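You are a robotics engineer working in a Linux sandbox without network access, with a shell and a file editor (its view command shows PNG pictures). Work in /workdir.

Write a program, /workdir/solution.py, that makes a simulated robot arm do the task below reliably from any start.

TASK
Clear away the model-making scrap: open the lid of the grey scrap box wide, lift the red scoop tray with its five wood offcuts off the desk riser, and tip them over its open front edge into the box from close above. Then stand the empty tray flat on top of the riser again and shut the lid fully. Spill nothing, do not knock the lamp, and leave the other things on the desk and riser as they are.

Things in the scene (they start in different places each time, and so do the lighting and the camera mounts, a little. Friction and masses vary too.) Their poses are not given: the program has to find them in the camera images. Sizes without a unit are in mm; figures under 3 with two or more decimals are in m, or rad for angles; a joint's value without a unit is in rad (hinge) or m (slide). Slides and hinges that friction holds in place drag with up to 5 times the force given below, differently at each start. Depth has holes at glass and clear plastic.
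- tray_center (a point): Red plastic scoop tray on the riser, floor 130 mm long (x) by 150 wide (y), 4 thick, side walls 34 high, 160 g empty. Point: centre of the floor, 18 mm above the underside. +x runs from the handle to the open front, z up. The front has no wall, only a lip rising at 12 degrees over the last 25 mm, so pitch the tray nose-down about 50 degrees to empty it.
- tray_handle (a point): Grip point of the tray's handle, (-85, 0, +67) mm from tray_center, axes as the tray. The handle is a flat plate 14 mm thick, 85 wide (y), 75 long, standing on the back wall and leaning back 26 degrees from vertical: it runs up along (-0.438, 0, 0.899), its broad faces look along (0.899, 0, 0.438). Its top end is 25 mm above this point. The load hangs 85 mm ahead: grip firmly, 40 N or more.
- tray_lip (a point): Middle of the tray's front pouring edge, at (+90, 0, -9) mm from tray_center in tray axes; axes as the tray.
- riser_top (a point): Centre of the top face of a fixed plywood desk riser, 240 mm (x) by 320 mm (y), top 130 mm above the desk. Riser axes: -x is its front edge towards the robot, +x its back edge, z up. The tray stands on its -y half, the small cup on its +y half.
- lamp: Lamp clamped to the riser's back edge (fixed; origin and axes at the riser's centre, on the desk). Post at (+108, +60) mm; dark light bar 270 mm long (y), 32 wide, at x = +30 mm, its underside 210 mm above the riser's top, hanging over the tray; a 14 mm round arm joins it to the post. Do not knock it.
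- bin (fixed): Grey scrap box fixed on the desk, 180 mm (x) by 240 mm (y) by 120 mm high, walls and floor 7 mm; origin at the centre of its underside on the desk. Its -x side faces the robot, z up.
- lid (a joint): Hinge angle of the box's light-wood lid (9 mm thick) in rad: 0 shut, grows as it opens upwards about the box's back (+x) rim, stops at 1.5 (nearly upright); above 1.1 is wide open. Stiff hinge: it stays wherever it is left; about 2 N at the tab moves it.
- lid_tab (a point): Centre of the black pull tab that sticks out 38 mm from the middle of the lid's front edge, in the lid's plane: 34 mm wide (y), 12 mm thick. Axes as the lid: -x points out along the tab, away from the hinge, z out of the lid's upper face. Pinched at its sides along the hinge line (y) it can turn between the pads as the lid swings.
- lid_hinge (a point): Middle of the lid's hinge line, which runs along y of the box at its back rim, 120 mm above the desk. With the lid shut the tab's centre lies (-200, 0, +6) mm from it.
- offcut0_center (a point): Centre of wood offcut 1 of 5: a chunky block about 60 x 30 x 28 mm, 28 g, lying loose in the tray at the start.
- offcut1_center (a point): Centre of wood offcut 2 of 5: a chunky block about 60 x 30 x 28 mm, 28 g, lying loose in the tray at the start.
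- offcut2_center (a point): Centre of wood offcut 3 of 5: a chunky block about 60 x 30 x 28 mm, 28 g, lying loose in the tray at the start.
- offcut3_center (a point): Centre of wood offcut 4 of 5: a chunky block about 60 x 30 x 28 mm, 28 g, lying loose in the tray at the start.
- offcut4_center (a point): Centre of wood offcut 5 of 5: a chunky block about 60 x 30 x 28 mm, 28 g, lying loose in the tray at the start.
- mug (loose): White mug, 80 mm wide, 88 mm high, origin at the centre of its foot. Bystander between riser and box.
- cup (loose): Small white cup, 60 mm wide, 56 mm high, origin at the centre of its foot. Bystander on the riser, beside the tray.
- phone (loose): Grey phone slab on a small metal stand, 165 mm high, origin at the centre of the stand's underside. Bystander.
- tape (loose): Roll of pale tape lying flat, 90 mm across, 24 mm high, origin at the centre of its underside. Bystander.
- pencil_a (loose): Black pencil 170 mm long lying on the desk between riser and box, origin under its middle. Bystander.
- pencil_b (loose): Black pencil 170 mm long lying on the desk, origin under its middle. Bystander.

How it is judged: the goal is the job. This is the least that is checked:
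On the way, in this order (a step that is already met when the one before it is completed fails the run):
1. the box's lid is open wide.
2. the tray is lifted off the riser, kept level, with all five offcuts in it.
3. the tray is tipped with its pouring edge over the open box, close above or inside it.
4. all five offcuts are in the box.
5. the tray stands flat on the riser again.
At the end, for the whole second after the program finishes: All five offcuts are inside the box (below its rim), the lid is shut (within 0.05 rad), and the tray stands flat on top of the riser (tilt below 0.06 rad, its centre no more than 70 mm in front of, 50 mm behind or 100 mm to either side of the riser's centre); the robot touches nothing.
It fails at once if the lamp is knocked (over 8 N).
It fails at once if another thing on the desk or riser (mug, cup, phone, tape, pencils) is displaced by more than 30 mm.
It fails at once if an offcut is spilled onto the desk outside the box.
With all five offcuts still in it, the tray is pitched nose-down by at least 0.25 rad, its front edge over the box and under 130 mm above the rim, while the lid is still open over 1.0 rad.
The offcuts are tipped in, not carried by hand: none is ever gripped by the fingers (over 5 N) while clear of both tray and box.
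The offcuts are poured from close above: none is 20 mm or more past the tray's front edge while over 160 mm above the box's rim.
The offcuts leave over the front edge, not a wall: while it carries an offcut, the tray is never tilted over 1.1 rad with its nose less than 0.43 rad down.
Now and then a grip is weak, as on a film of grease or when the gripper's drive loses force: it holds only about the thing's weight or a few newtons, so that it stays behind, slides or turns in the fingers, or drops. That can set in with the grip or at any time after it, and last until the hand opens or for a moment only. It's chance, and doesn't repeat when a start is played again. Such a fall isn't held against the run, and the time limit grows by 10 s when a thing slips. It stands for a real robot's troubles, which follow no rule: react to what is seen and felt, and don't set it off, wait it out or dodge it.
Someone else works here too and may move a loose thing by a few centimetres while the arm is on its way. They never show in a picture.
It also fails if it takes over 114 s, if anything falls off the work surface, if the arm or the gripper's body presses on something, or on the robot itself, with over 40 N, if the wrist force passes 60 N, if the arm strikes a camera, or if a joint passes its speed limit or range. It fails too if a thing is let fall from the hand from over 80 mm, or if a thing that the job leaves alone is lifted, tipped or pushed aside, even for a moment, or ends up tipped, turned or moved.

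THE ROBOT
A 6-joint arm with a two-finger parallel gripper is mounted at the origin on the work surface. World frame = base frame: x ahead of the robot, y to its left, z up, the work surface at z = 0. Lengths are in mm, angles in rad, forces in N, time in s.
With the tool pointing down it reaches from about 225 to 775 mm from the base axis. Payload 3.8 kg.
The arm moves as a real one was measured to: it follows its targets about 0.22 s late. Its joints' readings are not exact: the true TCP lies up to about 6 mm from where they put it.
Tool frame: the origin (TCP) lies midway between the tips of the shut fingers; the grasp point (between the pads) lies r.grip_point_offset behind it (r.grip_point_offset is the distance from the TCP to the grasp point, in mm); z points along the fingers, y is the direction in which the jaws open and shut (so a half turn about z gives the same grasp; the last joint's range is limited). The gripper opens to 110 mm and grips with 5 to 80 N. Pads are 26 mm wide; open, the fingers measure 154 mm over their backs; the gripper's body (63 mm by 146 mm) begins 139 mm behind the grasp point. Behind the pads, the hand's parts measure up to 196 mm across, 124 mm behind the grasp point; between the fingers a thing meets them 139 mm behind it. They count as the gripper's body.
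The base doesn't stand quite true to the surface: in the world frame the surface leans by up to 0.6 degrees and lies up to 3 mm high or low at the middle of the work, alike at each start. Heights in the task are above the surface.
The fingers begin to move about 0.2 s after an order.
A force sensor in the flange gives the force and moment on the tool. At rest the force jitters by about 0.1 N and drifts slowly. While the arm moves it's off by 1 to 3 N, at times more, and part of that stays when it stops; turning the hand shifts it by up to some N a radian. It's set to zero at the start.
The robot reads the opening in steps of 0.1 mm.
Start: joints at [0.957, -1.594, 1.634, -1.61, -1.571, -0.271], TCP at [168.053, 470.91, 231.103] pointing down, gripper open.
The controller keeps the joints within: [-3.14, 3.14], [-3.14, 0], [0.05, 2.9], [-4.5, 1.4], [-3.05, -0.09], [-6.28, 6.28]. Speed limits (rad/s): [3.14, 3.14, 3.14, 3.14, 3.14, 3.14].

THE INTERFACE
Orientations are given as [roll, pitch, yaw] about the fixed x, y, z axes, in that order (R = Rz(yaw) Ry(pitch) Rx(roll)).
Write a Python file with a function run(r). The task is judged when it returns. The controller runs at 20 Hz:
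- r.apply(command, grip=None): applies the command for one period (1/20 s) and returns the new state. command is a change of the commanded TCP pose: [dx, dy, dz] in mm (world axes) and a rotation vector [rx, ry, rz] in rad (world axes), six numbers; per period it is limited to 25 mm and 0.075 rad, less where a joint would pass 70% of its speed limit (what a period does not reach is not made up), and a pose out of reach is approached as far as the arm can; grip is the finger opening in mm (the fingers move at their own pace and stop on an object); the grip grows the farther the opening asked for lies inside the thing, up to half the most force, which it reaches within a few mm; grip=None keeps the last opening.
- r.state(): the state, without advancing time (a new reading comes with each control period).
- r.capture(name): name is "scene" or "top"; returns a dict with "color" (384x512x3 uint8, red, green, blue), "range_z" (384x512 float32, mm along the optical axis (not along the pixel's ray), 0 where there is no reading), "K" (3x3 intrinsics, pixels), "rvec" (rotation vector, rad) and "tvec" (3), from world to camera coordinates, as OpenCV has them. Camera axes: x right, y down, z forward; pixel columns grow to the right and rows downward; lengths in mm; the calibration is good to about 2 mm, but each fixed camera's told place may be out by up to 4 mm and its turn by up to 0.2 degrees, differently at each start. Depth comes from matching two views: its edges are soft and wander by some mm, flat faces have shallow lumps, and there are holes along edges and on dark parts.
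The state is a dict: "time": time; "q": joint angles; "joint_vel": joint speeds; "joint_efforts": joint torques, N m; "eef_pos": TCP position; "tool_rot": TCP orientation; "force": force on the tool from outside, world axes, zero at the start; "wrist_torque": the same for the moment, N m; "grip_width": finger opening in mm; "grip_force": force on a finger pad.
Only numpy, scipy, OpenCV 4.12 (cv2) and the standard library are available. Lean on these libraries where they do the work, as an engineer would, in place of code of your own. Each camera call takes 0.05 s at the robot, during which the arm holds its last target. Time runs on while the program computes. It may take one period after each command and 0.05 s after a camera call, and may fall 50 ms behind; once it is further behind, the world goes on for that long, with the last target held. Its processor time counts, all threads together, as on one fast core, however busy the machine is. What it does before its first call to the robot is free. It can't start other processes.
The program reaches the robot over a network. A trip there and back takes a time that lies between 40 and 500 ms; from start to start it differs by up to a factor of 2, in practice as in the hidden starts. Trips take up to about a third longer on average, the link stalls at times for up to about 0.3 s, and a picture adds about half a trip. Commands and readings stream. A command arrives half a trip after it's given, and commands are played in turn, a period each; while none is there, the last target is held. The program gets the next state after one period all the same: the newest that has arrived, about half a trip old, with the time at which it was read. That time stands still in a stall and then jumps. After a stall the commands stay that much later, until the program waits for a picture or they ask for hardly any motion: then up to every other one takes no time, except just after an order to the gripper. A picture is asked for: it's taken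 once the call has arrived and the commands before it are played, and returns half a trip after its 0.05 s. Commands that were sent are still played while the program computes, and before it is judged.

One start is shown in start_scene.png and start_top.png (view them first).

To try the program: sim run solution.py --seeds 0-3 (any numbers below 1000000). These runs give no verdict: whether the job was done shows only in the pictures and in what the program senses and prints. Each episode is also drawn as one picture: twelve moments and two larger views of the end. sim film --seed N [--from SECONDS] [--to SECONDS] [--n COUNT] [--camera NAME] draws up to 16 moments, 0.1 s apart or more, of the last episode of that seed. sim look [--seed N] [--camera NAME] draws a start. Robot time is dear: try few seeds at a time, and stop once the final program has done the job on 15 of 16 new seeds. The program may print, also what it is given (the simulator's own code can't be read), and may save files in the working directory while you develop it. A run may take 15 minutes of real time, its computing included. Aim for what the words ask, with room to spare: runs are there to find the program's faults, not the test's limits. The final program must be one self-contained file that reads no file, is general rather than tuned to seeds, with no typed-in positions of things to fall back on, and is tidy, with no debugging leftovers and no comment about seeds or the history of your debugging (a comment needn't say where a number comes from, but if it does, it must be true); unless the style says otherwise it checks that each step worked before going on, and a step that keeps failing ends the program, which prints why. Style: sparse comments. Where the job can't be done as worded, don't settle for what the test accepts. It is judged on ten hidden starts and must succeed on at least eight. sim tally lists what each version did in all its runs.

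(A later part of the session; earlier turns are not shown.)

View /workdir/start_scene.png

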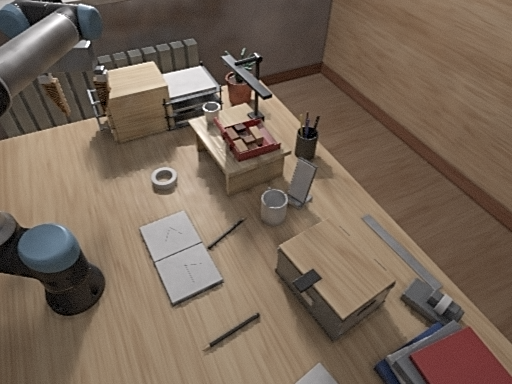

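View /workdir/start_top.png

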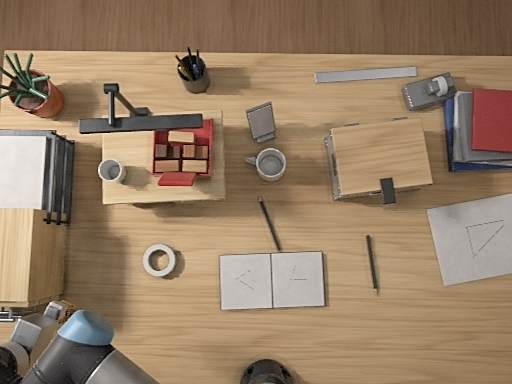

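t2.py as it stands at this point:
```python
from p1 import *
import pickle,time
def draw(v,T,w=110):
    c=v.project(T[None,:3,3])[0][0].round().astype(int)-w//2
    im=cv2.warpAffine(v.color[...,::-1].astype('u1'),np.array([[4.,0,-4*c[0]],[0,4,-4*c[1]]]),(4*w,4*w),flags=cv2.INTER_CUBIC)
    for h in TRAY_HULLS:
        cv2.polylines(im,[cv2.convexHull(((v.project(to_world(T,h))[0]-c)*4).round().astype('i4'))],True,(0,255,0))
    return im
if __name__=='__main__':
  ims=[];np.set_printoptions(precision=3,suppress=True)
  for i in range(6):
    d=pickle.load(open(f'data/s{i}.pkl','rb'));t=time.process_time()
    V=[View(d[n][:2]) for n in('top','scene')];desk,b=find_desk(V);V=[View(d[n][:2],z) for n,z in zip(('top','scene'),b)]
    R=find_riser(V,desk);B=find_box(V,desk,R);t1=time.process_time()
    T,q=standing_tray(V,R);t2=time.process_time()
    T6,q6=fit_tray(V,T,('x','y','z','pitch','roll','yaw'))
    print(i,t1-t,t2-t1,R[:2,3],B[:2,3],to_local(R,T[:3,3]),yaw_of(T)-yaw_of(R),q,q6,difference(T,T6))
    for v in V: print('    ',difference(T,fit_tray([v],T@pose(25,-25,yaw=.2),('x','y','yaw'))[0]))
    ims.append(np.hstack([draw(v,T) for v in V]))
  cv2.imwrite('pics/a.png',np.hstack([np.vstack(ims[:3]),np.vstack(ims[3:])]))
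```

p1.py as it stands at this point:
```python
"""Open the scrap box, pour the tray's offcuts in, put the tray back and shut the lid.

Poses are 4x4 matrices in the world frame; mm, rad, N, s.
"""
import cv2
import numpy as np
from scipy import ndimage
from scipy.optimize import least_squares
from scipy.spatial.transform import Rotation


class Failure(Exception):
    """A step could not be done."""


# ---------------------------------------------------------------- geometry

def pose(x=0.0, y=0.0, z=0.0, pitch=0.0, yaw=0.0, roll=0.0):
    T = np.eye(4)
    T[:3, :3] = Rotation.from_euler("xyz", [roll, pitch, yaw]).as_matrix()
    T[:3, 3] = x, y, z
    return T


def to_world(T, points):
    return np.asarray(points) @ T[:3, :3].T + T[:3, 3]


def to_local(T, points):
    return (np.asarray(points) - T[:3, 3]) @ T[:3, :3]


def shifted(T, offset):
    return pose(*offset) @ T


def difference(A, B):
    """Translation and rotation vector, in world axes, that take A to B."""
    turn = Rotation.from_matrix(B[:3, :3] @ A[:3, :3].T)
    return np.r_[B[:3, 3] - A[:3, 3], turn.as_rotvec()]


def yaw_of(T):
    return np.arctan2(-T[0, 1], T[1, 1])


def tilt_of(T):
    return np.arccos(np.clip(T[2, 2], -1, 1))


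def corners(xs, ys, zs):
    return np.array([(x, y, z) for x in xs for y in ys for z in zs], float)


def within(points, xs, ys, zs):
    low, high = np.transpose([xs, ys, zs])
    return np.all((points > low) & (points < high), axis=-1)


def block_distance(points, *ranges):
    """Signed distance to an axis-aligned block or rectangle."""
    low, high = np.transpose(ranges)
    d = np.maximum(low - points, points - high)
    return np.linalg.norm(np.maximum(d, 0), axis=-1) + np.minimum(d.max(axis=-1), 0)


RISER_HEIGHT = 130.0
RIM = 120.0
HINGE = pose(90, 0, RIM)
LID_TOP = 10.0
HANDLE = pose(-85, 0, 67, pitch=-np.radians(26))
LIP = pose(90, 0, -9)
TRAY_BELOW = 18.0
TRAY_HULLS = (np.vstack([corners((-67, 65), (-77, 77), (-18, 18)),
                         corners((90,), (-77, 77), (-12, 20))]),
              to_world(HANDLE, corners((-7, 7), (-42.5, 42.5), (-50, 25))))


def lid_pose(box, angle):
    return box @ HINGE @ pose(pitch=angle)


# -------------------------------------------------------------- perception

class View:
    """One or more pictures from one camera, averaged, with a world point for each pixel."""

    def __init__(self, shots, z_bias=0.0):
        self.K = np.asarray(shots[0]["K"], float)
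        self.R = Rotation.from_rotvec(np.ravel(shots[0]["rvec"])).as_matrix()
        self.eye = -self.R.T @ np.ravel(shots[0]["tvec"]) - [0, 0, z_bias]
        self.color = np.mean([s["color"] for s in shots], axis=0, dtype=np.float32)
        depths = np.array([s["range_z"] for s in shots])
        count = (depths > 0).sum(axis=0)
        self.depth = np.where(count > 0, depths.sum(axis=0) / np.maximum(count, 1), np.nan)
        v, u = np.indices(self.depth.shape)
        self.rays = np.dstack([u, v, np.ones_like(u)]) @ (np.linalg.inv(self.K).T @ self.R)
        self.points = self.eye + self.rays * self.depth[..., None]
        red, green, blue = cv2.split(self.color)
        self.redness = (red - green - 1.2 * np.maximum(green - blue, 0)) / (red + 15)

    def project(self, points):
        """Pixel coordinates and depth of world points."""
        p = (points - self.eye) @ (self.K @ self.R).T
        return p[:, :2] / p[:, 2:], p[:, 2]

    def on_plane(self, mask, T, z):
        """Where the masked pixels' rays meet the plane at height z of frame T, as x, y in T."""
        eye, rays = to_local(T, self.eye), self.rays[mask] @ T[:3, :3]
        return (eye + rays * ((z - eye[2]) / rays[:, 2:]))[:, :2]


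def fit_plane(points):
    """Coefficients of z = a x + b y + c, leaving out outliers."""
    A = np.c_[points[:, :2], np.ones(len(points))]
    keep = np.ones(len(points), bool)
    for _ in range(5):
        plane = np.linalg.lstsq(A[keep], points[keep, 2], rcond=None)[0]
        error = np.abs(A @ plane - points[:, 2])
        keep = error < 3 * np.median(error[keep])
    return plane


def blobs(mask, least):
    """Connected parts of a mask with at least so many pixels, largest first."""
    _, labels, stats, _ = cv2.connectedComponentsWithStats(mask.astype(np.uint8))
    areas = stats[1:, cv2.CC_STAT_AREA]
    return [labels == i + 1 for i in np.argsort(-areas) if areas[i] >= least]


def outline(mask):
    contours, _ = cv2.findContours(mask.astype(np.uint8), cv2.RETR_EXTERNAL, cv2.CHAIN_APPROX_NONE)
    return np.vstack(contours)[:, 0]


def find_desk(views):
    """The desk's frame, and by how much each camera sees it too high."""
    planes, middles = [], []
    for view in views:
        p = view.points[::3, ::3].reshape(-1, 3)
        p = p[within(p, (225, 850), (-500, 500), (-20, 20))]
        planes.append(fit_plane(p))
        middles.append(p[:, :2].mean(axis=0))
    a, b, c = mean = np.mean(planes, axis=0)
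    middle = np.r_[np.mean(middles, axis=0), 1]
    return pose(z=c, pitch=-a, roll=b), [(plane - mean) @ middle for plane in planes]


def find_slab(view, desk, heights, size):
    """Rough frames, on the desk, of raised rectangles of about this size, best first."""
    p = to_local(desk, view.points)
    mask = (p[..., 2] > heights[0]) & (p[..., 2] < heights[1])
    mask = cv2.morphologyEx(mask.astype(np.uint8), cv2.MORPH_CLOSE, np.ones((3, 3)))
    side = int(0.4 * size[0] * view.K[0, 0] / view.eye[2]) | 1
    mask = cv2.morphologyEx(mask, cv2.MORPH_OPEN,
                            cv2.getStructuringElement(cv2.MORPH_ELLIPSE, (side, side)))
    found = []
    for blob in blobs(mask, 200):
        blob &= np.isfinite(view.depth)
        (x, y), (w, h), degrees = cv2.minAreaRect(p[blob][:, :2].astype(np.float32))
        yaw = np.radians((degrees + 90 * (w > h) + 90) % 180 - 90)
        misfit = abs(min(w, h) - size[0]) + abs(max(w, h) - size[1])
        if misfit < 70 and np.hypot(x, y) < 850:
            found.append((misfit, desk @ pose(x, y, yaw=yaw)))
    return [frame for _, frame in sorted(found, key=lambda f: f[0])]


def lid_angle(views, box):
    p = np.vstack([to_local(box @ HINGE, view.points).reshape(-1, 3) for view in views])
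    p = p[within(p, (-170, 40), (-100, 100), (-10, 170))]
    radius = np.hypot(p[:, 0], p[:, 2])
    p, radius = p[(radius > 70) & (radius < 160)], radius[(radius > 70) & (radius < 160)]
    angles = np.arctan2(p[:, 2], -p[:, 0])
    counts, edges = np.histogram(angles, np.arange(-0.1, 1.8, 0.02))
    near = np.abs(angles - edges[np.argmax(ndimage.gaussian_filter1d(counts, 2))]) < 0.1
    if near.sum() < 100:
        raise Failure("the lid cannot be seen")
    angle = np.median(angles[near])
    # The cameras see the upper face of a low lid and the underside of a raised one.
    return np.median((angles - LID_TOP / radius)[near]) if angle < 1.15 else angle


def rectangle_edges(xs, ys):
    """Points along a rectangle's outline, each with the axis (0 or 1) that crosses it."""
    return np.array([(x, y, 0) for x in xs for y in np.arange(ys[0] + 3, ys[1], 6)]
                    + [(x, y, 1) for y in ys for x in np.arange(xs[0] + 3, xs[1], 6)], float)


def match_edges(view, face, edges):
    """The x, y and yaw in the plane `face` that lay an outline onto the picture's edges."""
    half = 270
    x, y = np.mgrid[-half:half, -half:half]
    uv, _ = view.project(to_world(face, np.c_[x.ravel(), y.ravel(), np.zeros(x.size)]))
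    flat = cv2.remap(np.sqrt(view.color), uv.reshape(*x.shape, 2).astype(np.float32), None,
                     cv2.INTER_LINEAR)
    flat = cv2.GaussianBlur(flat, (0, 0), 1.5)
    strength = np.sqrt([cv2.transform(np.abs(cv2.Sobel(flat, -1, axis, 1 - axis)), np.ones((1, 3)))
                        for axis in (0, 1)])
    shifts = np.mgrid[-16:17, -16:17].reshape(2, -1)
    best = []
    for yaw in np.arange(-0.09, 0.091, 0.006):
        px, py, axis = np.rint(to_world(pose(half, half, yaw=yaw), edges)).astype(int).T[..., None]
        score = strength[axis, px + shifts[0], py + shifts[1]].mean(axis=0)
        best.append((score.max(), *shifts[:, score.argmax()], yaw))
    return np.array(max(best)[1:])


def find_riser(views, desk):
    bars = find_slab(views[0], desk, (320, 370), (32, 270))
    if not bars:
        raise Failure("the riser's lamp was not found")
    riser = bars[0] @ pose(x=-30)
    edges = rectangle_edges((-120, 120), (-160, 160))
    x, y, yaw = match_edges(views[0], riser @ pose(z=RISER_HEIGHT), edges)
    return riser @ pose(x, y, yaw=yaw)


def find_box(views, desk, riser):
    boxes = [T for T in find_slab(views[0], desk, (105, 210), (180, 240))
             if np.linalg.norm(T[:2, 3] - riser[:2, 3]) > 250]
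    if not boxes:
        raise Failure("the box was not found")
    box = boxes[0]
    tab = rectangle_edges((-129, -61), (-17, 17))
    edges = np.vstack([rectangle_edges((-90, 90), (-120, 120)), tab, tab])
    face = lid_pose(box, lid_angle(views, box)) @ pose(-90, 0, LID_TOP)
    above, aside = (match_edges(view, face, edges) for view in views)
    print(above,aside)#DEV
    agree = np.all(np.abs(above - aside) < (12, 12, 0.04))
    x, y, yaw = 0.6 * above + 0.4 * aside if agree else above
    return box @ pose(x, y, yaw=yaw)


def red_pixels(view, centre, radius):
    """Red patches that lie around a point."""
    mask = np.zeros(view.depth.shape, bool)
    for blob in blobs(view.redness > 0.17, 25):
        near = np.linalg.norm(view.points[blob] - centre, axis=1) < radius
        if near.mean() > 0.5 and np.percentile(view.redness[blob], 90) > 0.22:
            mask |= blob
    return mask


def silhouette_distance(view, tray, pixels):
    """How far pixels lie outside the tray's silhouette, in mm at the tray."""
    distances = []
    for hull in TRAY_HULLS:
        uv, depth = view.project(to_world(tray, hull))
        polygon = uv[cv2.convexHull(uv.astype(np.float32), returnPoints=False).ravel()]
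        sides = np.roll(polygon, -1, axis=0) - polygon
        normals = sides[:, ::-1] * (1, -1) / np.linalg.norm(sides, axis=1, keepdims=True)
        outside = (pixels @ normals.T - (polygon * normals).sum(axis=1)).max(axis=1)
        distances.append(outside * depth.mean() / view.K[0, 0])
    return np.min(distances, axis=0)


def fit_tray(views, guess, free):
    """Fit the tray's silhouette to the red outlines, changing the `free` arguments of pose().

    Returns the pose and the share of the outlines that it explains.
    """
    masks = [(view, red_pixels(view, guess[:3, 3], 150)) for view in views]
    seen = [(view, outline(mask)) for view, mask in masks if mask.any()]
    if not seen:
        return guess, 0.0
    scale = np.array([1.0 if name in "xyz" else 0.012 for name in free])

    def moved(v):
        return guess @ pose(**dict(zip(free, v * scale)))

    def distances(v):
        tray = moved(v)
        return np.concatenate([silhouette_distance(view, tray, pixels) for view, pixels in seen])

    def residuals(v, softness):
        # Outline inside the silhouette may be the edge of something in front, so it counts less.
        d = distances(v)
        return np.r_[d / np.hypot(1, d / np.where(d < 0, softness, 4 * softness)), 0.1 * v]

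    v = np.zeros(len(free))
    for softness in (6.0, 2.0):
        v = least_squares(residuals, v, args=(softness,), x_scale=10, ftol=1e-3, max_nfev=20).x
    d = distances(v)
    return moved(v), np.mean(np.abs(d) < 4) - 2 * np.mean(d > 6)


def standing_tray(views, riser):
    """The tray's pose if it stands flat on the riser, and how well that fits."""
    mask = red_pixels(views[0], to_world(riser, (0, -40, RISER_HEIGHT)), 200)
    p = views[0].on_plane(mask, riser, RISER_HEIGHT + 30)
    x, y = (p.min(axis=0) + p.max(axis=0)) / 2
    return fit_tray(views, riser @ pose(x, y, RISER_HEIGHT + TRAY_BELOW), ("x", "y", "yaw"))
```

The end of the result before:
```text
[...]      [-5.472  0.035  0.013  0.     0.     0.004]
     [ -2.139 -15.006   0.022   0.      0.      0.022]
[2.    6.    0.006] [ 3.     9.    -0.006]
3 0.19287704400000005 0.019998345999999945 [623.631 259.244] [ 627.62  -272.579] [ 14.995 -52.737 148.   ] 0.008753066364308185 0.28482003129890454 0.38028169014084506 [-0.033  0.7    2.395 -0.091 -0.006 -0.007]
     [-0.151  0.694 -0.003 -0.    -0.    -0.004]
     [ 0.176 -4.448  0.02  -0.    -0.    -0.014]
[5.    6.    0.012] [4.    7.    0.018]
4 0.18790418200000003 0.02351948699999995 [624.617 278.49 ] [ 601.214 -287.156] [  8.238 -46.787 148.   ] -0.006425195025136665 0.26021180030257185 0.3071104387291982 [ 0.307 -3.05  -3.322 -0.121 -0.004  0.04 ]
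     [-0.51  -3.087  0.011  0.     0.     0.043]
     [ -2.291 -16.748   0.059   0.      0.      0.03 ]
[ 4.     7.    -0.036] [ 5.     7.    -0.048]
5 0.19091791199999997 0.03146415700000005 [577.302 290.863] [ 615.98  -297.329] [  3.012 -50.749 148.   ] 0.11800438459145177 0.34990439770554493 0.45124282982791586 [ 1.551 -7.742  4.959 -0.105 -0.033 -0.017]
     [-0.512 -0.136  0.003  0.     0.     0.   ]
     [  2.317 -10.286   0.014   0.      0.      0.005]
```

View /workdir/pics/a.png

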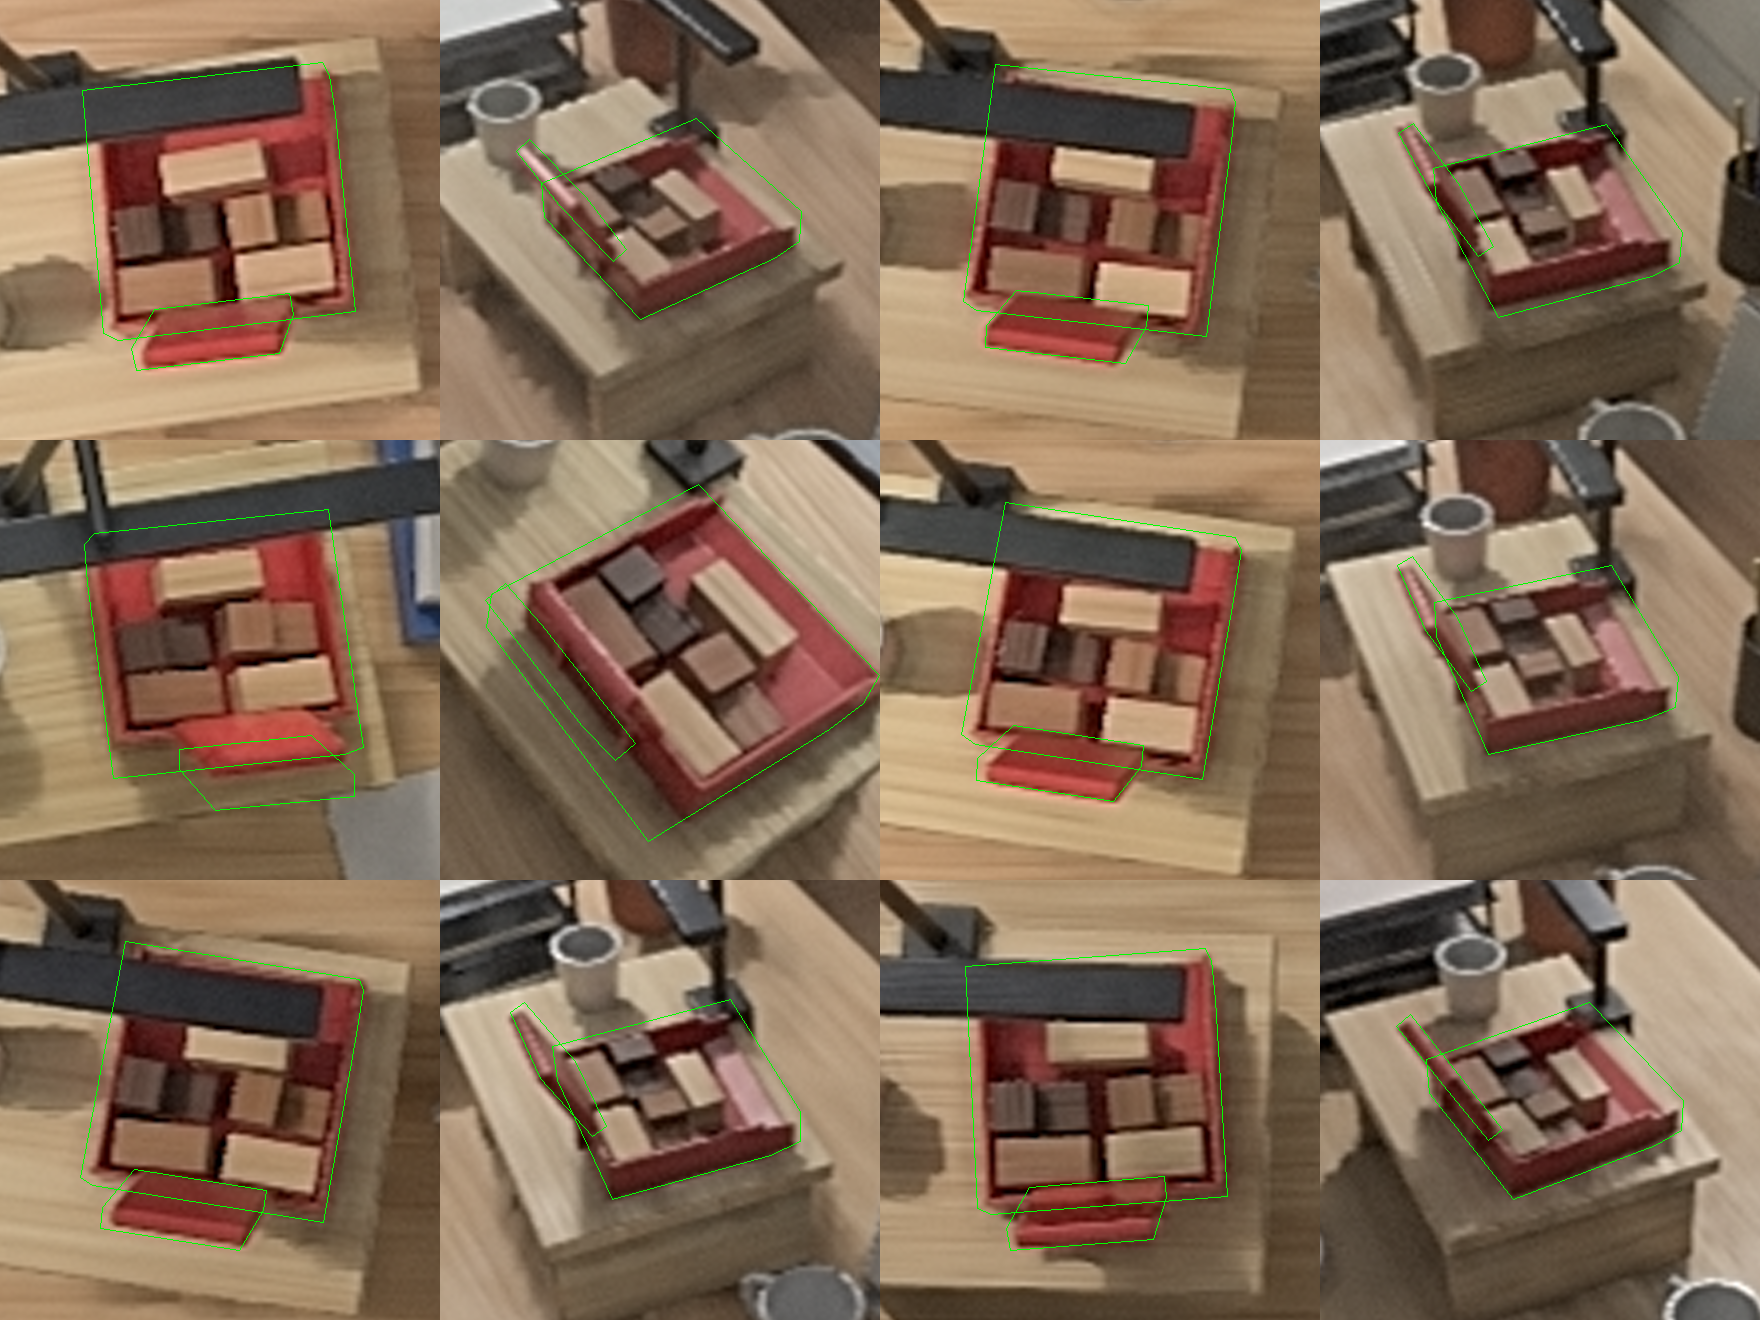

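```bash
cd /workdir; python3 - <<'E'
s=open('p1.py').read()
a=s.index('TRAY_HULLS');b=s.index('def lid_pose')
s=s[:a]+'''TRAY_PARTS = (
    np.vstack([corners((-65, 65), (-75, 75), (-18,)), corners((90,), (-75, 75), (-13, -9)),
               corners((-65,), (-75, 75), (16,))]),
    *(np.vstack([corners((-65, 65), ys, (-18, 16)), corners((88,), ys, (-13, 20))])
      for ys in ((-75, -71), (71, 75))),
    to_world(HANDLE, corners((-7, 7), (-42.5, 42.5), (-50, 25))))


'''+s[b:]
s=s.replace('for hull in TRAY_HULLS','for part in TRAY_PARTS').replace('to_world(tray, hull)','to_world(tray, part)')
s=s.replace('''    contours, _ = cv2.findContours(mask.astype(np.uint8), cv2.RETR_EXTERNAL, cv2.CHAIN_APPROX_NONE)
    return np.vstack(contours)[:, 0]''','''    """The mask's outermost pixels, without those that border narrow gaps and bays."""
    filled = cv2.morphologyEx(mask.astype(np.uint8), cv2.MORPH_CLOSE,
                              cv2.getStructuringElement(cv2.MORPH_ELLIPSE, (31, 31)))
    pixels = np.vstack(cv2.findContours(filled, cv2.RETR_EXTERNAL, cv2.CHAIN_APPROX_NONE)[0])[:, 0]
    return pixels[mask[pixels[:, 1], pixels[:, 0]]]''')
open('p1.py','w').write(s)
E
sed -i s/TRAY_HULLS/TRAY_PARTS/ t2.py; OPENBLAS_NUM_THREADS=1 python3 t2.py
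```

View /workdir/pics/a.png

```text
[0. 9. 0.] [-7.  8.  0.]
0 0.34321537599999996 0.044415729000000015 [591.85  292.652] [ 593.225 -303.036] [  5.398 -50.395 148.   ] -0.013070899451436219 0.6876971608832808 0.7476340694006309 [-2.52  -0.313 -1.005 -0.063  0.019  0.009]
     [ 0.45  -0.291 -0.003 -0.    -0.    -0.003]
     [-1.751  2.687  0.009  0.     0.     0.007]
[ 1.    -2.    -0.012] [  4.    -10.     -0.018]
1 0.27062041800000003 0.04604035599999978 [ 587.527 -276.401] [599.836 310.888] [ -3.91  -57.978 148.   ] -0.04260882162340145 0.6580976863753213 0.7712082262210797 [ 1.698  0.859 -6.199 -0.03  -0.014  0.003]
     [-0.342  2.626  0.003 -0.     0.    -0.018]
     [-0.062 -0.418  0.     0.    -0.     0.005]
[ 3.     4.    -0.006] [-4.  6.  0.]
2 0.26671861399999997 0.05205389800000004 [592.576 269.98 ] [ 609.904 -264.892] [  6.87  -55.011 148.   ] -0.01203501623465894 0.7027027027027027 0.8018018018018018 [ 0.401  0.019 -2.674 -0.073  0.001 -0.008]
     [ 1.492 -2.191 -0.001  0.     0.     0.02 ]
     [-0.831  2.38  -0.001  0.     0.     0.002]
[2.    6.    0.006] [ 3.     9.    -0.006]
3 0.2641542029999999 0.04775162899999996 [623.631 259.244] [ 627.62  -272.579] [ 14.837 -52.147 148.   ] -0.029859421509374165 0.6565656565656566 0.8249158249158249 [-3.66   0.129  4.389 -0.049  0.032  0.003]
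     [-0.083  0.031  0.    -0.    -0.    -0.006]
     [ 1.2    8.279 -0.042 -0.    -0.    -0.002]
[5.    6.    0.012] [4.    7.    0.018]
4 0.2915261710000001 0.05165390900000011 [624.617 278.49 ] [ 601.214 -287.156] [  8.016 -48.947 148.   ] -0.006752152575623699 0.6229508196721312 0.7278688524590164 [-0.147  0.277 -2.114 -0.089  0.011  0.003]
     [ 0.251 -0.304 -0.001  0.     0.     0.002]
     [ -2.128 -12.309   0.046   0.      0.      0.039]
[ 4.     7.    -0.036] [ 5.     7.    -0.048]
5 0.25521194699999983 0.044948817999999946 [577.302 290.863] [ 615.98  -297.329] [  3.137 -53.754 148.   ] 0.10809682074157045 0.7954545454545454 0.8701298701298701 [-0.457  0.06   0.756 -0.061 -0.003 -0.003]
     [-0.603 -0.584  0.005  0.     0.     0.025]
     [ 0.14   5.135 -0.015 -0.    -0.    -0.006]
```

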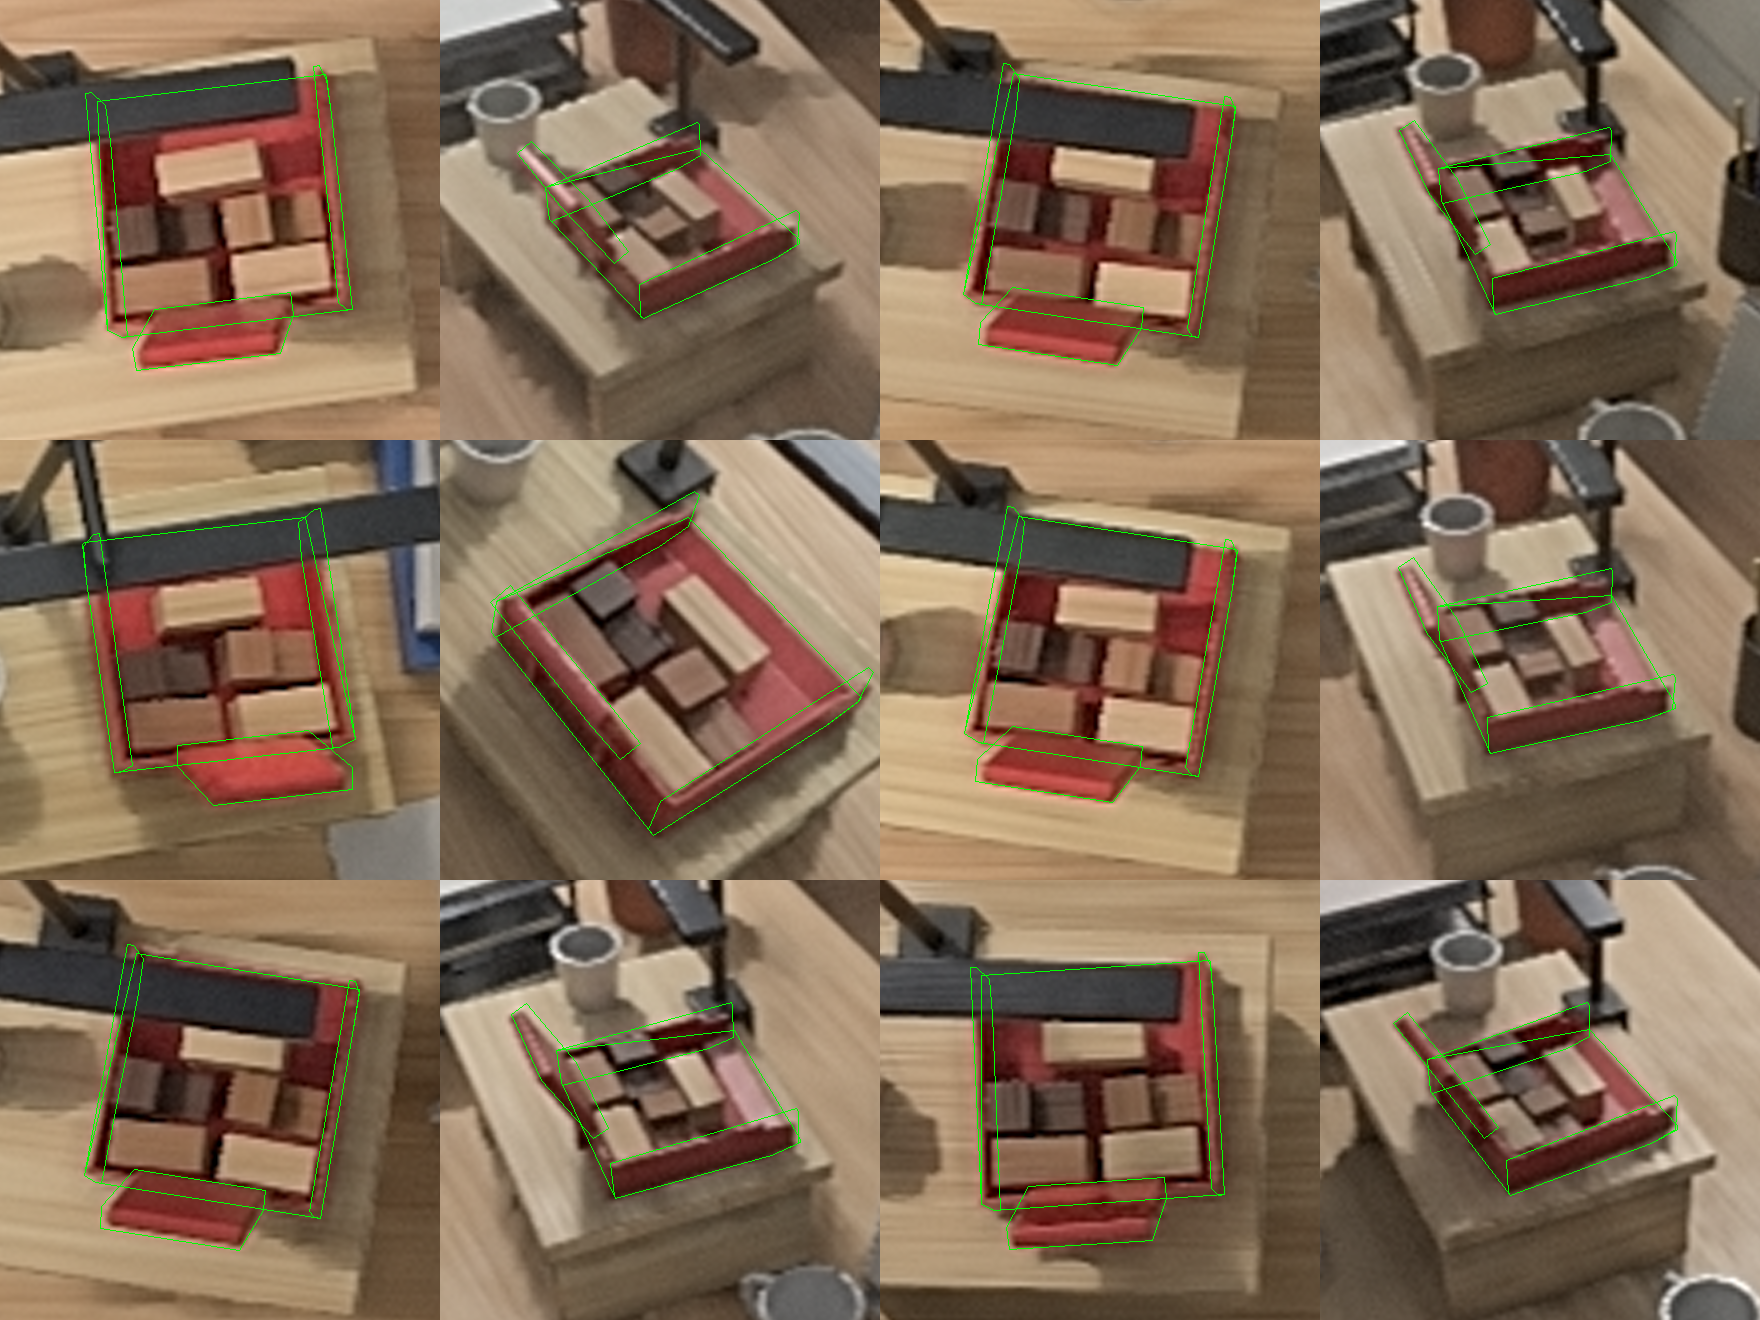

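```bash
cd /workdir; cat > t3.py <<'E'
from t2 import *
import p1
np.set_printoptions(precision=3,suppress=True)
D=[]
for i in range(6):
    d=pickle.load(open(f'data/s{i}.pkl','rb'))
    V=[View(d[n]) for n in('top','scene')];desk,b=find_desk(V);V=[View(d[n],z) for n,z in zip(('top','scene'),b)]
    R=find_riser(V,desk);T,q=standing_tray(V,R)
    D.append((V,T,[outline(red_pixels(v,T[:3,3],150)) for v in V]))
def parts(s):
    xb,w,h,xl,xw,hw,ht,hy,hh,hx,zb=s
    return (np.vstack([corners((xb, 65), (-w, w), (zb,)), corners((xl,), (-w, w), (-13, -9)),corners((xb,), (-w, w), (h,))]),
    *(np.vstack([corners((xb, 65), ys, (zb, h)), corners((xl,), ys, (-13,)),corners((xw,), ys, (hw,))]) for ys in ((-w, -w+4), (w-4, w))),
    to_world(HANDLE, corners((hx-ht, hx+ht), (-hy, hy), (-50, hh))))
s0=np.array([-65,75,16,90,88,20,7,42.5,25,0,-18.])
def res(x):
    p1.TRAY_PARTS=parts(s0+x[:11]);o=[x[:11]*np.r_[[.5]*9,5,.5]]
    for k,(V,T,O) in enumerate(D):
        a=x[11+3*k:14+3*k];T=T@pose(a[0],a[1],yaw=a[2]/100)
        o+=[silhouette_distance(v,T,p) for v,p in zip(V,O)]
    return np.concatenate(o)
x=least_squares(res,np.zeros(29),loss='cauchy',f_scale=2.5,max_nfev=40).x;print(s0+x[:11],x[11:].reshape(-1,3))
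ims=[]
for V,T,O in D:
    row=[]
    for v,o in zip(V,O):
        v.color[o[:,1],o[:,0]]=(0,120,255);row.append(draw(v,fit_tray(V,T,('x','y','yaw'))[0]))
    ims.append(np.hstack(row));T6,q=fit_tray(V,T,('x','y','z','pitch','roll','yaw'));print(q,difference(T,T6))
cv2.imwrite('pics/a.png',np.hstack([np.vstack(ims[:3]),np.vstack(ims[3:])]))
E
OPENBLAS_NUM_THREADS=1 python3 t3.py
```

View /workdir/pics/a.png

```text
[-61.059  74.229   7.679  90.06   86.556  14.467   3.642  40.381  20.427
  -0.007 -13.801] [[-4.507 -0.573 -0.324]
 [-4.4   -0.513 -0.891]
 [-1.437 -1.459 -0.24 ]
 [-4.625  0.183 -0.459]
 [-4.583 -1.212 -0.023]
 [-3.938  0.473  0.45 ]]
0.8488745980707395 [-2.917 -0.401 -1.297  0.007 -0.014 -0.009]
0.8531645569620253 [-2.088 -0.755 -4.213 -0.003 -0.032  0.001]
0.8858858858858859 [-1.423 -1.082 -0.407  0.012 -0.03  -0.011]
0.9297658862876255 [-6.277 -0.714  6.126  0.024  0.006 -0.006]
0.8338762214983714 [-4.325 -0.305 -0.275 -0.008 -0.001 -0.003]
0.9158576051779935 [-4.573 -0.416  2.131  0.018 -0.     0.001]
```

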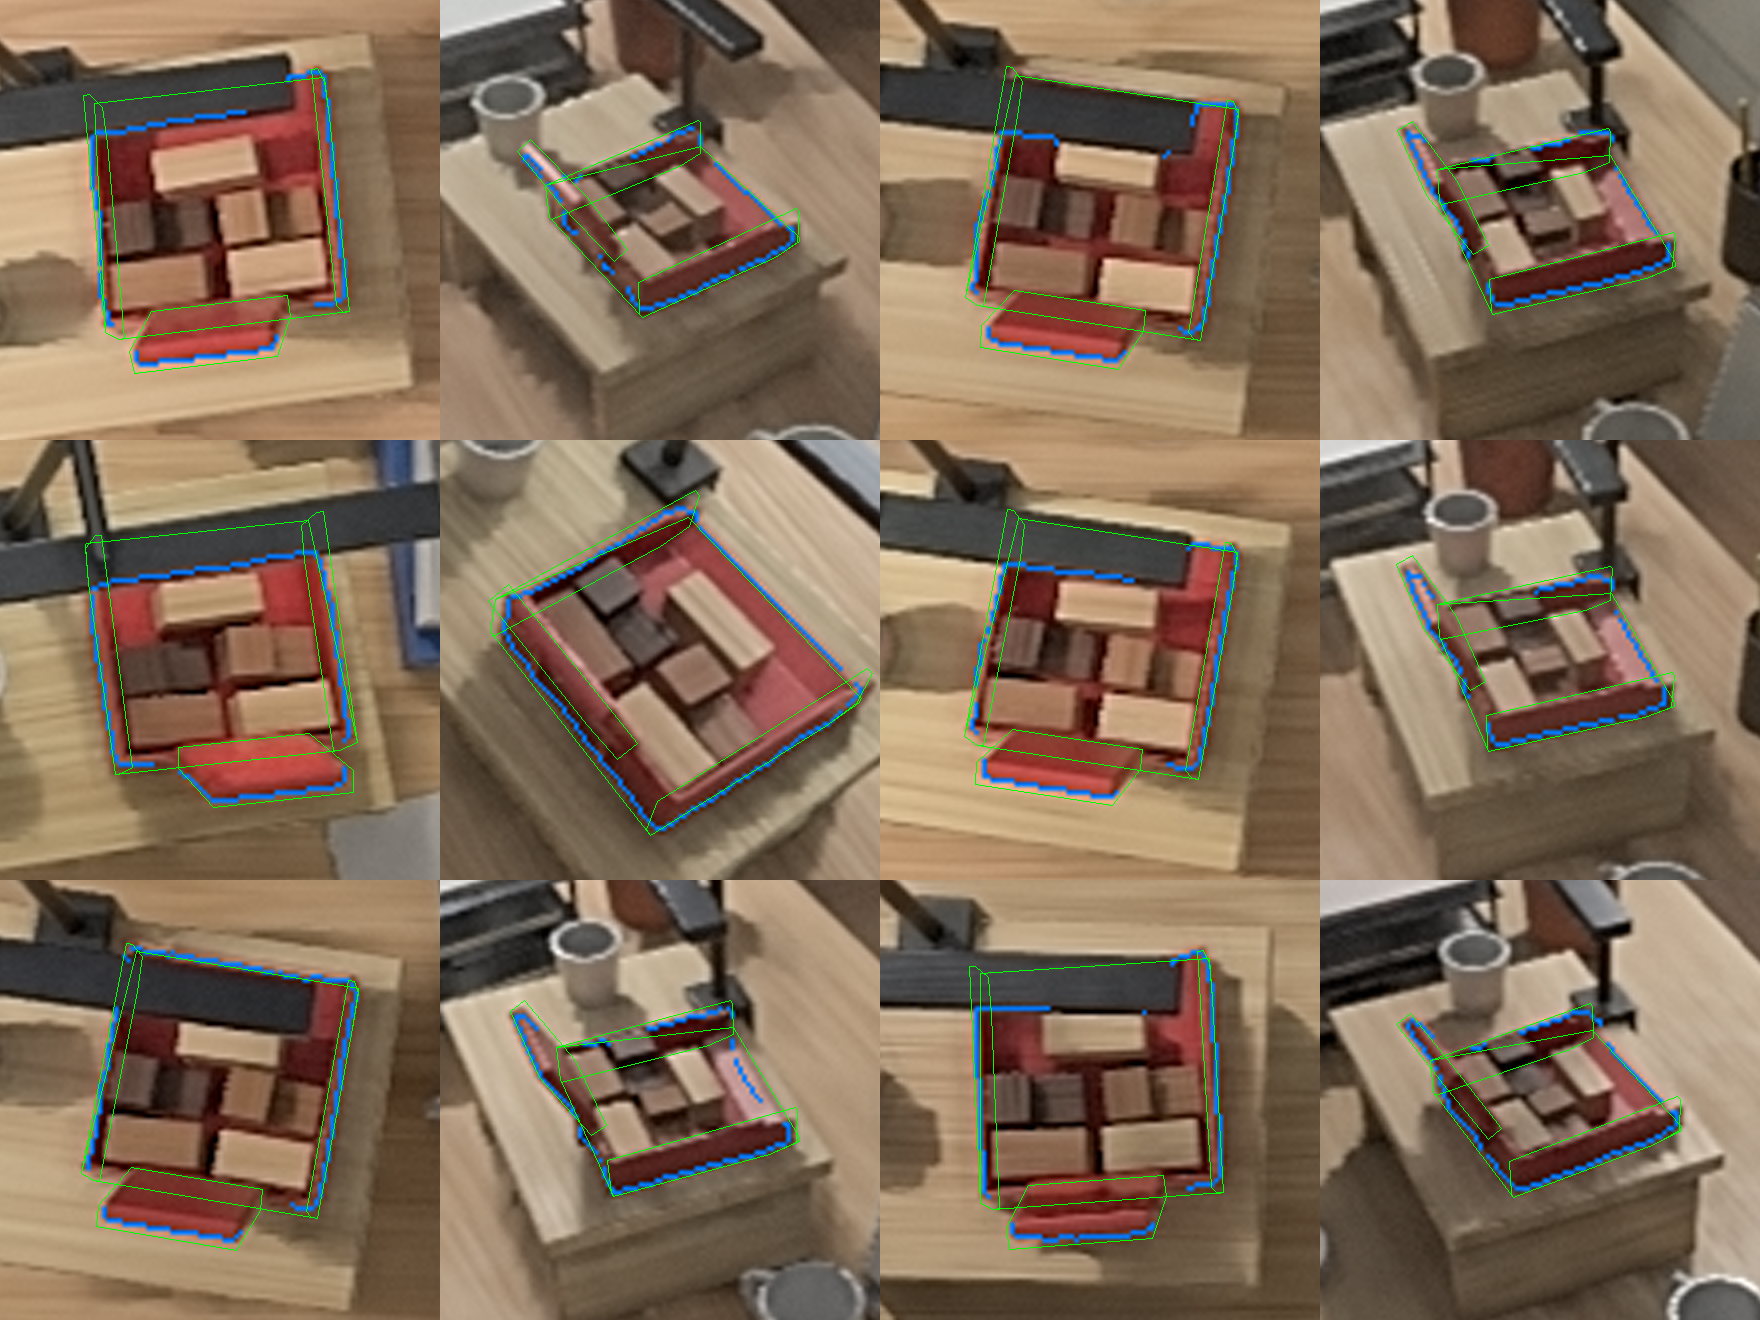

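```bash
cd /workdir; python3 - <<'E'
s=open('p1.py').read()
a=s.index('TRAY_PARTS =');b=s.index('def lid_pose')
s=s[:a]+'''TRAY_PARTS = (
    np.vstack([corners((-65, 65), (-77, 77), (-18,)), corners((91,), (-77, 77), (-12, -8)),
               corners((-65,), (-77, 77), (13,))]),
    *(np.vstack([corners((-65, 65), ys, (-18, 13)), corners((89,), ys, (-12, 17))])
      for ys in ((-77, -73), (73, 77))),
    to_world(HANDLE, corners((-7, 7), (-42.5, 42.5), (-50, 25))))


'''+s[b:]
s=s.replace("        distances.append(outside * depth","        # Outline pixels lie about a pixel inside the true edge.\n        distances.append((outside + 1.1) * depth")
s=s.replace("    print(above,aside)#DEV\n","")
open('p1.py','w').write(s)
E
OPENBLAS_NUM_THREADS=1 python3 t2.py
cat > p2.py <<'E'


# ------------------------------------------------------------------ motion

PERIOD = 0.05


def wrist_reach(tool):
    """Distance from the shoulder to the first wrist joint (UR5e links); 817 at full stretch."""
    wrist = tool[:3, 3] - 341.3 * tool[:3, 2]
    pan = np.arctan2(wrist[1], wrist[0]) - np.arcsin(min(1, 134 / np.hypot(*wrist[:2])))
    side = np.array([-np.sin(pan), np.cos(pan), 0])
    link = np.cross(side, tool[:3, 2])
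    return np.linalg.norm(wrist - 134 * side + 100 * link / np.linalg.norm(link) - [0, 0, 163])


class Arm:
    def __init__(self, r):
        self.r = r
        self.state = r.state()
        self.target = self.actual

    @property
    def actual(self):
        roll, pitch, yaw = self.state["tool_rot"]
        return pose(*self.state["eef_pos"], pitch, yaw, roll)

    @property
    def force(self):
        return np.asarray(self.state["force"])

    @property
    def width(self):
        return self.state["grip_width"]

    def step(self, target=None, grip=None):
        target = self.target if target is None else target
        self.state = self.r.apply(difference(self.target, target), grip)
        self.target = target

    def wait(self, seconds):
        """Hold still; returns the mean force."""
        forces = []
        for _ in range(round(seconds / PERIOD)):
            self.step()
            forces.append(self.force)
        return np.mean(forces, axis=0)

    def wait_until(self, done, timeout):
        for _ in range(round(timeout / PERIOD)):
            if done():
                return True
            self.step()
        return False

    def settle(self):
        def there():
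            d = difference(self.actual, self.target)
            return np.linalg.norm(d[:3]) < 1.0 and np.linalg.norm(d[3:]) < 0.005
        self.wait_until(there, 1.3)

    def open(self, width):
        self.step(grip=width)
        self.wait_until(lambda: abs(self.width - width) < 4, 2.5)

    def move(self, *waypoints, speed=300.0, turn=0.9, blend=0.5, stop=None):
        """Go through the waypoints with rounded corners; False if `stop` ended it early."""
        path = np.array([difference(self.target, T) for T in (self.target, *waypoints)])
        legs = np.diff(path, axis=0)
        times = np.r_[0, np.cumsum(np.maximum(np.linalg.norm(legs[:, :3], axis=1) / speed,
                                              np.linalg.norm(legs[:, 3:], axis=1) / turn) + 1e-6)]
        window = np.hanning(round(blend / PERIOD) + 2)[1:-1]
        ticks = np.arange(2 - len(window), np.ceil(times[-1] / PERIOD) + len(window)) * PERIOD
        samples = np.transpose([np.convolve(np.interp(ticks, times, column), window / window.sum(),
                                            "valid") for column in path.T])
        start = self.target
        for sample in samples:
            T = shifted(start, sample[:3])
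            T[:3, :3] = Rotation.from_rotvec(sample[3:]).as_matrix() @ start[:3, :3]
            self.step(T)
            if stop and stop():
                return False
        return True
E
cat > p3.py <<'E'


DOWN = pose(pitch=np.pi)
GRASP = HANDLE @ DOWN @ pose(yaw=-np.pi / 2)

def run(r):
    arm=Arm(r)
    shots=[[r.capture(n) for _ in range(2)] for n in('top','scene')]
    desk,bias=find_desk([View(s) for s in shots]);V=[View(s,b) for s,b in zip(shots,bias)]
    look=lambda:[View([r.capture(n)],b) for n,b in zip(('top','scene'),bias)]
    def say(*a): print(round(arm.state['time'],2),*a)
    riser=find_riser(V,desk);box=find_box(V,desk,riser);a0=lid_angle(V,box);tray,q=standing_tray(V,riser)
    def at(a):
        p=to_local(box,to_world(lid_pose(box,a),(-208,0,6)))
        return box@pose(*p,pitch=-0.6)@DOWN@pose(z=13)
    T=at(a0);pre=T@pose(z=-70)
    via=pre.copy();via[:3,3]=(430,150,330)
    via[:3,:3]=Rotation.from_rotvec(0.6*difference(arm.target,pre)[3:]).as_matrix()@arm.target[:3,:3]
    arm.step(grip=64)
    arm.move(via,pre);arm.move(T,speed=80);arm.settle();say('at tab',a0)
    arm.open(50);f0=arm.wait(.3)
    w=50
    while w>31 and arm.state['grip_force']<8 and np.linalg.norm(arm.force-f0)<8:
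        w-=.25;arm.step(grip=w)
    say('touch',w);arm.wait(1)
    off=np.zeros(3);y=box[:3,1]
    for i in range(60):
        w=max(w-.25,31);off+=y*np.clip((arm.force-f0)@y*.02,-.15,.15);arm.step(shifted(T,off),w)
    say('pinched',off)
    arm.move(*[shifted(at(a),off) for a in np.linspace(a0,1.44,25)],speed=90,stop=lambda:np.linalg.norm(arm.force)>40);arm.settle();say('open')
    arm.open(64);arm.move(arm.target@pose(z=-60));
    G=GRASP@pose(z=r.grip_point_offset+6)
    back=shifted(arm.target,-box[:3,0]*170)
    arm.move(back,tray@pose(-30,0,20)@G@pose(z=-80),tray@G@pose(z=-80));arm.settle()
    V=look();t2,q=standing_tray(V,riser);say('lid',lid_angle(V,box),difference(tray,t2),q)
    arm.move(tray@G,speed=80);arm.settle();V=look();t2,q=standing_tray(V,riser);say(difference(tray,t2),q)
    for w in np.arange(34,0,-1.): arm.step(grip=w)
    arm.wait(1);say('gripped')
    up=shifted(tray,(0,0,30));carry=shifted(tray,riser[:3,:3]@(-70,0,100))
    arm.move(up@G,speed=40);arm.settle();arm.wait(.5)
    ALL=('x','y','z','pitch','roll','yaw')
    def chk():
        T=arm.actual@np.linalg.inv(G);t2,q=fit_tray(look(),T,ALL);say(difference(T,t2),q)
    chk()
    def pour(p):
        f=p/.93
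        return box@pose(-35-8*f,0,RIM+40-45*f,pitch=p)@np.linalg.inv(LIP)
    arm.move(carry@G,shifted(pour(0),(0,0,80))@G,pour(0)@G,speed=220,blend=.8);arm.settle();chk()
    say(wrist_reach(pour(.93)@G))
    arm.move(*[pour(p)@G for p in np.linspace(0,.93,12)],turn=.25);arm.settle();arm.wait(.5);chk()
    arm.move(*[pour(p)@G for p in np.linspace(.93,0,12)],turn=.6);arm.settle();chk()
    arm.move(shifted(pour(0),(0,0,80))@G,carry@G,up@G,speed=220,blend=.8);arm.settle();chk()
    arm.move(shifted(tray,(0,0,6))@G,speed=50);arm.settle();f0=arm.wait(.3);say('down')
    arm.move(shifted(tray,(0,0,-5))@G,speed=5,blend=.1,stop=lambda:arm.force[2]-f0[2]>6);arm.wait(1);say('set',difference(tray@G,arm.target))
    arm.open(50);arm.move(tray@G@pose(z=-80),tray@pose(-30,0,20)@G@pose(z=-80),back);arm.settle()
    V=look();t2,q=standing_tray(V,riser);say('lid',lid_angle(V,box),difference(tray,t2),q)
E
cat > wrap.py <<'E'


_run = run
def run(r):
    import pickle
    np.set_printoptions(precision=3, suppress=True, linewidth=160)
    log=dict(s=[],c=[])
    class W:
        grip_point_offset=r.grip_point_offset
        def state(s): return r.state()
        def apply(s,c,grip=None):
            st=r.apply(c,grip);log['s'].append(dict(st,cmd=np.array(c),grip=grip));return st
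        def capture(s,n):
            c=r.capture(n);log['c'].append((r.state()['time'],n,c,r.state()));return c
    try: _run(W())
    finally:
        name='data/r%.1f.pkl'%log['c'][0][2]['tvec'][0];print(name);pickle.dump(log,open(name,'wb'))
E
cat p1.py p2.py p3.py wrap.py > dev.py; time sim run dev.py --seeds 0
```

```text
0 0.315880241 0.04417281500000003 [591.85  292.652] [ 593.225 -303.036] [  3.04  -50.839 148.   ] -0.01611015135630453 0.8422712933753943 0.8422712933753943 [ 1.73   0.577 -1.232 -0.012 -0.024 -0.007]
     [ 0.637  0.005 -0.004  0.     0.     0.   ]
     [-1.601  0.176  0.01  -0.    -0.    -0.007]
1 0.27480634800000003 0.04825855599999995 [ 587.527 -276.401] [599.836 310.888] [ -5.812 -57.624 148.   ] -0.04966011434532033 0.7686375321336761 0.8534704370179949 [ 1.957 -0.147 -4.078 -0.013 -0.03   0.006]
     [-1.013  1.108  0.004 -0.     0.    -0.   ]
     [ 0.848 -1.662 -0.004  0.    -0.     0.001]
2 0.2518181959999999 0.04474882899999999 [592.576 269.98 ] [ 609.904 -264.892] [  6.91  -56.527 148.   ] -0.025227911654811475 0.8468468468468469 0.8408408408408409 [ 0.301 -0.027 -0.093 -0.013 -0.035 -0.002]
     [ 1.479 -0.406 -0.003  0.     0.     0.012]
     [-4.059  1.16   0.009 -0.    -0.    -0.004]
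3 0.24828582600000004 0.04120576499999995 [623.631 259.244] [ 627.62  -272.579] [ 11.972 -51.791 148.   ] -0.02974082010537872 0.8249158249158248 0.936026936026936 [-1.847 -1.264  6.091  0.001  0.004 -0.003]
     [ 0.254 -0.815  0.003 -0.    -0.    -0.006]
     [ 0.388  5.55  -0.027 -0.    -0.    -0.011]
4 0.2500325079999999 0.039761045999999745 [624.617 278.49 ] [ 601.214 -287.156] [  5.135 -49.564 148.   ] -0.008570634201223726 0.8557377049180328 0.8426229508196721 [ 0.33  -0.029 -0.062 -0.028 -0.004 -0.003]
     [ 0.606 -0.282 -0.003  0.     0.     0.002]
     [-1.097  1.912  0.002 -0.    -0.    -0.024]
5 0.2497652549999998 0.04441020699999987 [577.302 290.863] [ 615.98  -297.329] [  0.887 -53.584 148.   ] 0.11461389423324538 0.9155844155844156 0.9123376623376623 [-0.298 -0.761  2.408 -0.004 -0.01  -0.004]
     [-0.318 -0.463  0.003  0.     0.     0.005]
     [ 0.085  2.314 -0.007 -0.    -0.    -0.013]
seed 0: ran (63.95 s, 0.72 s of it while the program computed)
  peaks (forces smoothed over 0.04 s; joint_speed as a share of its limit): {'wrist_N': 17.75, 'joint_speed': 0.34}
  printed:
    6.76 at tab 0.04153099755708655
    11.37 touch 31.0
    15.36 pinched [-0.007  0.04   0.   ]
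    20.36 open
    25.31 lid 1.4325310545662593 [ 0.317 -0.105 -0.002  0.     0.     0.001] 0.8282828282828283
    27.93 [ 0.045 -0.06  -0.    -0.    -0.    -0.001] 0.8293515358361775
    31.46 gripped
    33.7 [ 3.    -0.323 -2.803  0.005 -0.005 -0.018] 0.7581227436823105
    38.87 [ 1.196  3.336  0.948  0.052 -0.067 -0.036] 0.6177285318559558
    38.87 761.1544656118888
    44.55 [-3.254  1.901 -4.186  0.044 -0.043 -0.019] 0.6052631578947368
    47.7 [ 1.969  2.396  3.902  0.057 -0.079 -0.059] 0.6160714285714285
    52.99 [ 4.873 -0.761 -6.968  0.064 -0.008 -0.019] 0.7397260273972602
    55.18 down
    58.02 set [ 0.     0.    -3.125 -0.     0.    -0.   ]
    61.83 lid 1.4332238918131368 [ 2.627 -1.221 -0.016 -0.    -0.    -0.029] 0.8407643312101911
    data/r-7.4.pkl
seed 0 drawn, picture: /workdir/pics/film_7_0.png
1 run

real	1m14.336s
user	0m0.026s
sys	0m0.011s
```

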